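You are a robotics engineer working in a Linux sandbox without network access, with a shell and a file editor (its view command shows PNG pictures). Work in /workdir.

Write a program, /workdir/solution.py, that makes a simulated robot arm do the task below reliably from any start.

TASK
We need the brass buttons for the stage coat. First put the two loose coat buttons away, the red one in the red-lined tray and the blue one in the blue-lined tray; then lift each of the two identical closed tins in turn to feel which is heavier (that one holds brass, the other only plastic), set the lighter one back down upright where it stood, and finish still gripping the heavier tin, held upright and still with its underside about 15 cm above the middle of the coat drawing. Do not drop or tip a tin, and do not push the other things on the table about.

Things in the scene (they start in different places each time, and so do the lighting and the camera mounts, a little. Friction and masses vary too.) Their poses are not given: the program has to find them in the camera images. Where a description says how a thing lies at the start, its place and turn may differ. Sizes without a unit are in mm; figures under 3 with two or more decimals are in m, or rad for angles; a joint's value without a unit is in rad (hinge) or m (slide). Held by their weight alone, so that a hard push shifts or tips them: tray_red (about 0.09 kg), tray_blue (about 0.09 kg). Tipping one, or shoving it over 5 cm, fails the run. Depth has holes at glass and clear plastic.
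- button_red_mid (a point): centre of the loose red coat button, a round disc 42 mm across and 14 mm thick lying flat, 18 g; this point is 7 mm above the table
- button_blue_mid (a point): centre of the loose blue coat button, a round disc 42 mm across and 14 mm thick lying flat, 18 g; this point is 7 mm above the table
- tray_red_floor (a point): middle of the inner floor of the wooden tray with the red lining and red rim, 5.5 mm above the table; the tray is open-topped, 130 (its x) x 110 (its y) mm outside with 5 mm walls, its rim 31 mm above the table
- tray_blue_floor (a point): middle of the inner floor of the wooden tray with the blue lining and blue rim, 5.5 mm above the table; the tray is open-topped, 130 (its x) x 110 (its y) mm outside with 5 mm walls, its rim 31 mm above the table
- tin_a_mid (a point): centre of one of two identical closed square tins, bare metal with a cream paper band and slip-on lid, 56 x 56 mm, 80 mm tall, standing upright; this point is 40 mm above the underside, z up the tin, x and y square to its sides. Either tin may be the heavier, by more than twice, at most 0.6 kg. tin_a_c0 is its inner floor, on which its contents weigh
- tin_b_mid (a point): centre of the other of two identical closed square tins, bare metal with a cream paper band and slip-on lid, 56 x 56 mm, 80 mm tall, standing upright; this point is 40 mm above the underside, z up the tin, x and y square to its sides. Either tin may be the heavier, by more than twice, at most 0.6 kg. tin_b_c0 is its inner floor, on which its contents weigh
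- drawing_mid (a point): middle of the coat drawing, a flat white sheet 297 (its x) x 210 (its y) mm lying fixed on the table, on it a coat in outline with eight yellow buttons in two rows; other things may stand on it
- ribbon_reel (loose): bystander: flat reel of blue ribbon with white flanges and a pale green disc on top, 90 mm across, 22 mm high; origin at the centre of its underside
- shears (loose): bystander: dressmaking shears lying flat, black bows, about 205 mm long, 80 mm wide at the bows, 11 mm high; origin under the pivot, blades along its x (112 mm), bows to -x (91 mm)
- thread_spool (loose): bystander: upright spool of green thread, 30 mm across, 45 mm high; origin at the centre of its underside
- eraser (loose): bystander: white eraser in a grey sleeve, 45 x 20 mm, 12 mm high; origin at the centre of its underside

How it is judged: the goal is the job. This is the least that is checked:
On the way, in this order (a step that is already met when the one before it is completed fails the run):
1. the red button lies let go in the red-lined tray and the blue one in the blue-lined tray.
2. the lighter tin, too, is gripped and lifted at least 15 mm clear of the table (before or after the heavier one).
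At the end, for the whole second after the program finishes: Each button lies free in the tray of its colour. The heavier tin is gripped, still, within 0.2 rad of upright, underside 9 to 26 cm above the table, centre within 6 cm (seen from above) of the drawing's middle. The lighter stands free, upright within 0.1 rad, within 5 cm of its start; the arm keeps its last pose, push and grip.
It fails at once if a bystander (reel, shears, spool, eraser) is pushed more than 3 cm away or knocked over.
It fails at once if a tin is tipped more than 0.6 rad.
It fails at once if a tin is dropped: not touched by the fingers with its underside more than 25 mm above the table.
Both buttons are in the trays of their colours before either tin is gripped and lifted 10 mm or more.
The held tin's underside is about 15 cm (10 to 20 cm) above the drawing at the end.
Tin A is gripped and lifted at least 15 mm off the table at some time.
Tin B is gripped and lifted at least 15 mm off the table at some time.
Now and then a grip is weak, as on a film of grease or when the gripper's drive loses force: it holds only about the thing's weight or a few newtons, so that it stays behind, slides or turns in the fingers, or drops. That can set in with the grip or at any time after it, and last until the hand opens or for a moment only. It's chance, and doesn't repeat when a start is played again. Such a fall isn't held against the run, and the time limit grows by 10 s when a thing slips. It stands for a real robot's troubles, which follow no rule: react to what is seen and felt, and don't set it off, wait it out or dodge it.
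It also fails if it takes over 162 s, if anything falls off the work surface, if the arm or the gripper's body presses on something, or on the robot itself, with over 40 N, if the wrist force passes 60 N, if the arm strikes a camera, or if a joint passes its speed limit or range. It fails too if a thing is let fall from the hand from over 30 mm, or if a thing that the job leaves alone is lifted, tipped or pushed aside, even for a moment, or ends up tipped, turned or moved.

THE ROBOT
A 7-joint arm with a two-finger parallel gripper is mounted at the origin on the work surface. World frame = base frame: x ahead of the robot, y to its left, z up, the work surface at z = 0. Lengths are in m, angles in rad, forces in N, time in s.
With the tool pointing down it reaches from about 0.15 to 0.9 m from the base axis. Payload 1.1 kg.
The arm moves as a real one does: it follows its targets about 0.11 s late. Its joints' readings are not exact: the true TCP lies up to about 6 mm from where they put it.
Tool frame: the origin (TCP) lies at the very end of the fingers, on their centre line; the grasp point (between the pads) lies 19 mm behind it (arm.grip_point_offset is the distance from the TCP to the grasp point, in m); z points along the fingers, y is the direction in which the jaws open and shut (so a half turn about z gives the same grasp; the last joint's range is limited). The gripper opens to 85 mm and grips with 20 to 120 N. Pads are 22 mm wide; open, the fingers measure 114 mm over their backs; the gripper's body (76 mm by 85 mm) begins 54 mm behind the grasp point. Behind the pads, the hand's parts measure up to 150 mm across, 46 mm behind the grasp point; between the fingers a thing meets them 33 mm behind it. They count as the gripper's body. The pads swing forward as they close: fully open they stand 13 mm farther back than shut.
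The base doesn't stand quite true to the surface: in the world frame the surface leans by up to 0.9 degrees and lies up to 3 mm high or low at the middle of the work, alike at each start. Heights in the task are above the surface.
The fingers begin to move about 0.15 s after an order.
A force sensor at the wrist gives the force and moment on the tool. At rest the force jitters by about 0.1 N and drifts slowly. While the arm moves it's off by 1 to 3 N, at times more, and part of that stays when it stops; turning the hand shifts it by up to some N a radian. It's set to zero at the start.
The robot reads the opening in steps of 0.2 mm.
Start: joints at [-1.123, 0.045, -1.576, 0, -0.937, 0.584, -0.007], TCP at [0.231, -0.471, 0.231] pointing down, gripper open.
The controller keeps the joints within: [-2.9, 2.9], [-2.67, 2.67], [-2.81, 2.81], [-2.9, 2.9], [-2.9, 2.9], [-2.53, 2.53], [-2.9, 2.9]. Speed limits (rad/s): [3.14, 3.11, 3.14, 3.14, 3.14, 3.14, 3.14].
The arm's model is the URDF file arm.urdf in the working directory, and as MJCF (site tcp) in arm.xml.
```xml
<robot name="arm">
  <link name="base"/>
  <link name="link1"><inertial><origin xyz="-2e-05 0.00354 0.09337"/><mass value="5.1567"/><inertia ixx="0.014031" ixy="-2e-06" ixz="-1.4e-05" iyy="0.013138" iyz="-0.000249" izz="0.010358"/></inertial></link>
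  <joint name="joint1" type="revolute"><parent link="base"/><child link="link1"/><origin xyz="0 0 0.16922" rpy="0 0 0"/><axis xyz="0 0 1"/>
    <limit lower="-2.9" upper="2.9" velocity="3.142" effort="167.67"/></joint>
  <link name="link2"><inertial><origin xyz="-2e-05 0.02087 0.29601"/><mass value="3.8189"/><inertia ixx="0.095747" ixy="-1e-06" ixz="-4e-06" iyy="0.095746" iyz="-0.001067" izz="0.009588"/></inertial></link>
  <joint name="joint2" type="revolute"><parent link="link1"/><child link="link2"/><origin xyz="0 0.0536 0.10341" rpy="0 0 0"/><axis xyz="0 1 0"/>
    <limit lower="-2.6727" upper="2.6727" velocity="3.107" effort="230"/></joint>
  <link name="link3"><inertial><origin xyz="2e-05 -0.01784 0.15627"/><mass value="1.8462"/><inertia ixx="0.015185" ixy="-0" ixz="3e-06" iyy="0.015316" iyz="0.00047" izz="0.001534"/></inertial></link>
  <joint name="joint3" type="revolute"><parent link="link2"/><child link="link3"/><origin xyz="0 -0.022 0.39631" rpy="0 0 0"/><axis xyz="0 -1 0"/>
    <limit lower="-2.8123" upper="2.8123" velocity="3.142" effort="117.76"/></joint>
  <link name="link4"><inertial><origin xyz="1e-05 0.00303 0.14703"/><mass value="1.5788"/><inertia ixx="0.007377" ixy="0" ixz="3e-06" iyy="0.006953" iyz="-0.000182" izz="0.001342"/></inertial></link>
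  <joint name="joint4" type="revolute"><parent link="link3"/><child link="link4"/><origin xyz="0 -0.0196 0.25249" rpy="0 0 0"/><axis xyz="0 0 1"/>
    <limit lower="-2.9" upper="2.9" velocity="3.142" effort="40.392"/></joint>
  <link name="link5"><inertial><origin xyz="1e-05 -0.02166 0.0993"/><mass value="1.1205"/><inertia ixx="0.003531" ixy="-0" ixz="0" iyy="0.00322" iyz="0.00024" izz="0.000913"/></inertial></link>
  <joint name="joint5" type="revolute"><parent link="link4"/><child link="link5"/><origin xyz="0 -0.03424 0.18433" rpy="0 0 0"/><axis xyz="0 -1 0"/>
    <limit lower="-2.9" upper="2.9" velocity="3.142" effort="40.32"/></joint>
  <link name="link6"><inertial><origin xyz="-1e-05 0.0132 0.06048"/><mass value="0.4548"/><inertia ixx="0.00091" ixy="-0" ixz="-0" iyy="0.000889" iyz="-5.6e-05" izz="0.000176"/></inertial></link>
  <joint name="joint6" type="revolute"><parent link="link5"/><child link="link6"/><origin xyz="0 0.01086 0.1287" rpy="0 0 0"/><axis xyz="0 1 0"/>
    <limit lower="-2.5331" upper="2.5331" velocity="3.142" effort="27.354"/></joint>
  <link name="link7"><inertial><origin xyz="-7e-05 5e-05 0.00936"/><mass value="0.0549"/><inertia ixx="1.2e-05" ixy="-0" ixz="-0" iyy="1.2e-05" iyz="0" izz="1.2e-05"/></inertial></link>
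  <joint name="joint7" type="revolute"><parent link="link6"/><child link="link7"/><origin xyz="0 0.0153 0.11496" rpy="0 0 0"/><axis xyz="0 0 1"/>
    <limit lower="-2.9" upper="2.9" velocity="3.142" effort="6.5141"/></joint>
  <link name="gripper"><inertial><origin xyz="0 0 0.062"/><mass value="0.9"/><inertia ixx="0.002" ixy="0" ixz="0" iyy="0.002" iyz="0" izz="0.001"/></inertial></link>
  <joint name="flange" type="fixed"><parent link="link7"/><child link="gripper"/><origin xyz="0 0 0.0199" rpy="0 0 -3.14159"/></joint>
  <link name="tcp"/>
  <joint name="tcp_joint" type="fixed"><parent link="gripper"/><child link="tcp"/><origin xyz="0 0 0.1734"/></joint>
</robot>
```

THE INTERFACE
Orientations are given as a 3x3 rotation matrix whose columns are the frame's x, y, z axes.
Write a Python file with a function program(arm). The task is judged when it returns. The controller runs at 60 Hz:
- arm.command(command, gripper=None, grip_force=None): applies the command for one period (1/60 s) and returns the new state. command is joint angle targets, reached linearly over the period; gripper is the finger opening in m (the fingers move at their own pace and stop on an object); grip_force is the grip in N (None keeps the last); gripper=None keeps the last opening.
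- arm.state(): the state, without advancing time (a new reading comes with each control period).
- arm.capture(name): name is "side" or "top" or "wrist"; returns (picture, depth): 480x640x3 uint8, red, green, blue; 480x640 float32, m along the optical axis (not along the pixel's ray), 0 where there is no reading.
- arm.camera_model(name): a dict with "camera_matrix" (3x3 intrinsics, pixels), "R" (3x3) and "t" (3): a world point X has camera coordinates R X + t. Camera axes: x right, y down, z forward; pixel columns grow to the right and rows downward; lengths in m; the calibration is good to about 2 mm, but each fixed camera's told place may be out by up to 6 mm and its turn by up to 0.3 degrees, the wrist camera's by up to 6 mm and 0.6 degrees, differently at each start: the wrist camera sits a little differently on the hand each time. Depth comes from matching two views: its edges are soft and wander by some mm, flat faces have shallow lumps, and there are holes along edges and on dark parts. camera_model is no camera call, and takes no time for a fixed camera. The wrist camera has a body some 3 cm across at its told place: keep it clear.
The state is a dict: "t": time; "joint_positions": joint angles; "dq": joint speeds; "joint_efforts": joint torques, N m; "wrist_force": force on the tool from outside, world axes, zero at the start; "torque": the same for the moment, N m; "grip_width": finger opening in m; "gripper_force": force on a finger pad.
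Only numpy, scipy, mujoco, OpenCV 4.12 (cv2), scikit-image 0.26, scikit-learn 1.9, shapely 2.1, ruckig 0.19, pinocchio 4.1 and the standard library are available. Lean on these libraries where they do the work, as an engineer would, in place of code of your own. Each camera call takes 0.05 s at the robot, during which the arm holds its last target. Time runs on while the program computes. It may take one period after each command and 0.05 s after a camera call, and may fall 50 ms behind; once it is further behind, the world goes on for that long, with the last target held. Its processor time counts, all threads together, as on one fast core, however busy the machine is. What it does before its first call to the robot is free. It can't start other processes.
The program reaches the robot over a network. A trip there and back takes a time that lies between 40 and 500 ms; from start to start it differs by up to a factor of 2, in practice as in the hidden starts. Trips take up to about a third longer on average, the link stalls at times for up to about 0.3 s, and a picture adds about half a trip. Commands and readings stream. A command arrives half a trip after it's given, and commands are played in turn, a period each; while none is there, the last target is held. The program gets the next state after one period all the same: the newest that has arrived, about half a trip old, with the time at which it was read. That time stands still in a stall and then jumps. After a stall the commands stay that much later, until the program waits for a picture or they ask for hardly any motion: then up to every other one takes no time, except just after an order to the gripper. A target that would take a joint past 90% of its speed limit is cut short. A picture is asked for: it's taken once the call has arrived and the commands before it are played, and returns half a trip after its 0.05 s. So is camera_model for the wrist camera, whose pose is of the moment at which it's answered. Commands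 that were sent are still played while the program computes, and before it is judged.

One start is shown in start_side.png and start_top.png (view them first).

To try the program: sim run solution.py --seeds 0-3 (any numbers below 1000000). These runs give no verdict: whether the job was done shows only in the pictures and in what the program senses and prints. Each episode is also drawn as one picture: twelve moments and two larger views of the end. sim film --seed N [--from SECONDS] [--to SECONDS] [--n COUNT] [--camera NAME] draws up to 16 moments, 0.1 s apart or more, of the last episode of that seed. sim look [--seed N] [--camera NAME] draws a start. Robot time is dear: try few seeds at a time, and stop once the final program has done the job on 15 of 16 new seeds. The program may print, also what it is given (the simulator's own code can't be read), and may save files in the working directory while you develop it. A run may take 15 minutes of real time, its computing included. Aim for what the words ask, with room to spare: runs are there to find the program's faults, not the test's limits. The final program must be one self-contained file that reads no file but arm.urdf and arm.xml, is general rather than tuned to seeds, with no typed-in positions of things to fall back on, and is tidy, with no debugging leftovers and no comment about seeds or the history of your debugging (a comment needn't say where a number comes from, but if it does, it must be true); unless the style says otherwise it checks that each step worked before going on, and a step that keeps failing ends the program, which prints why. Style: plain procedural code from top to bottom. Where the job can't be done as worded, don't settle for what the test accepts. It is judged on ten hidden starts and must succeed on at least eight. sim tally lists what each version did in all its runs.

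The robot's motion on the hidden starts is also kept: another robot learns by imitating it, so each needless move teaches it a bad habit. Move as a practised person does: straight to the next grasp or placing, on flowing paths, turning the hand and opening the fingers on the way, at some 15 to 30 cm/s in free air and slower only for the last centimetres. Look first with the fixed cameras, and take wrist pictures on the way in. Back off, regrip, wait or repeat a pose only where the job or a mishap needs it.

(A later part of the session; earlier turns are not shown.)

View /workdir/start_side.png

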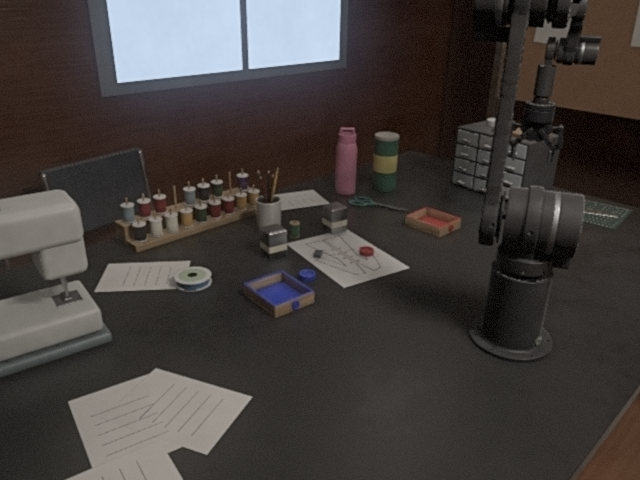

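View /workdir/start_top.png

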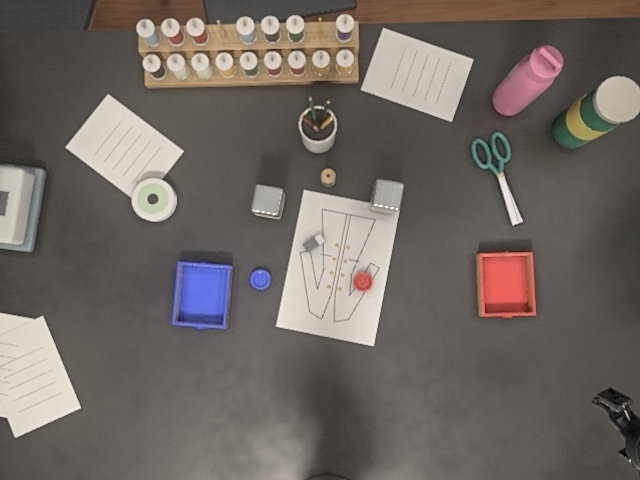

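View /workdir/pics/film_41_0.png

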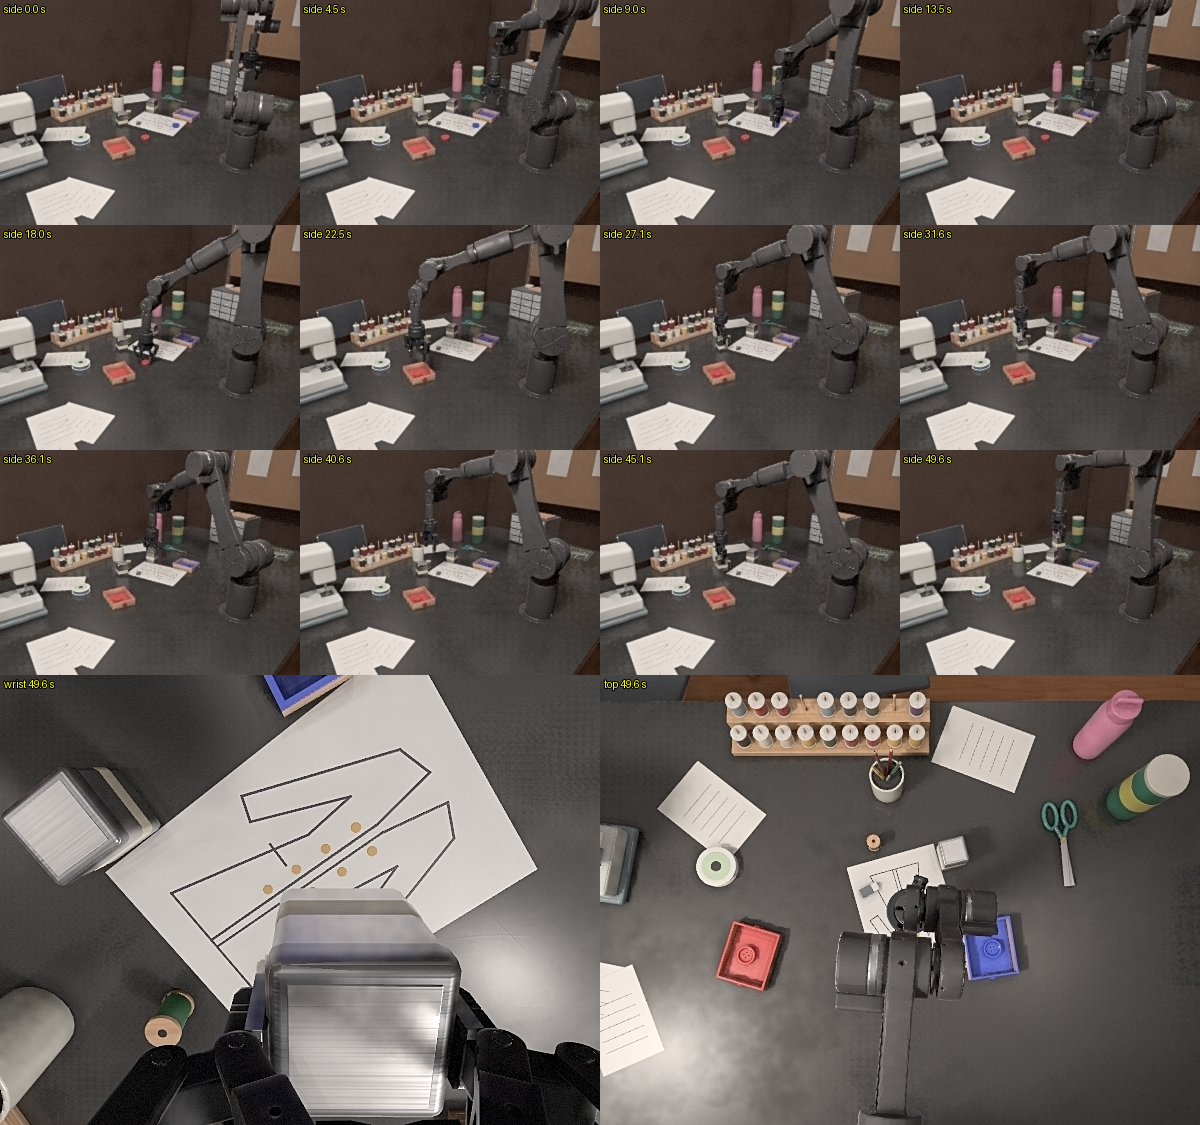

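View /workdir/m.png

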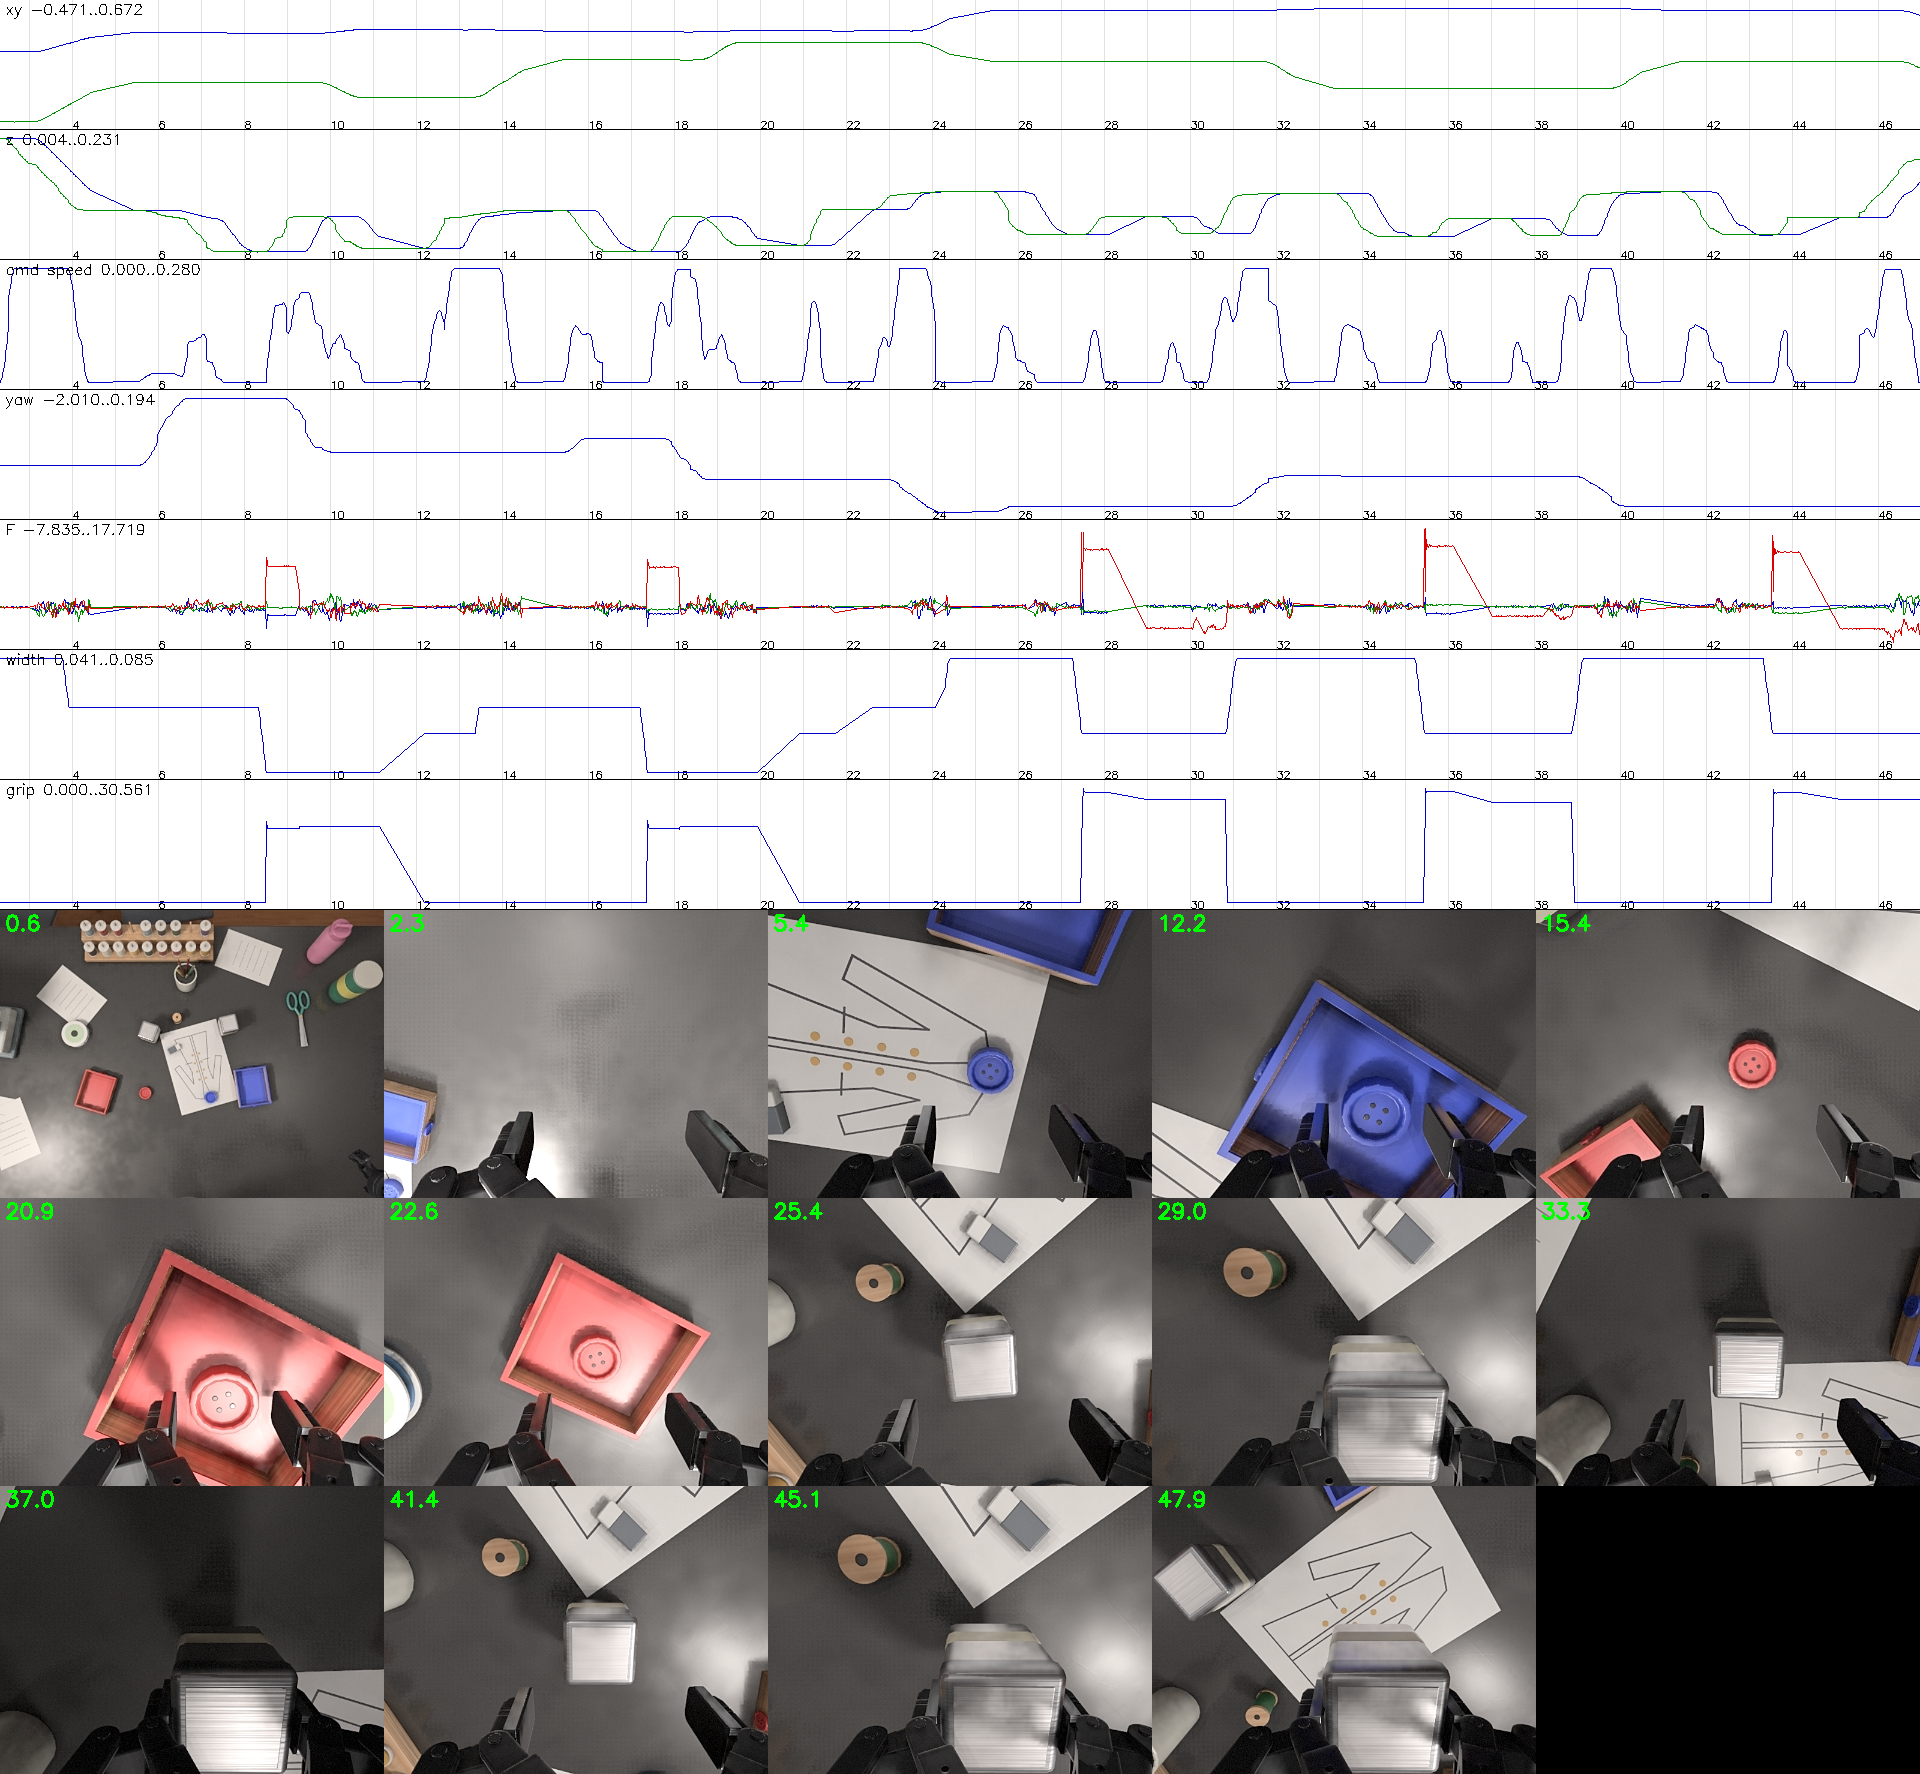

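```bash
cd /workdir; python show.py 5675; cp m.png m2.png; python show.py 5677
```

View /workdir/m2.png

View /workdir/m.png

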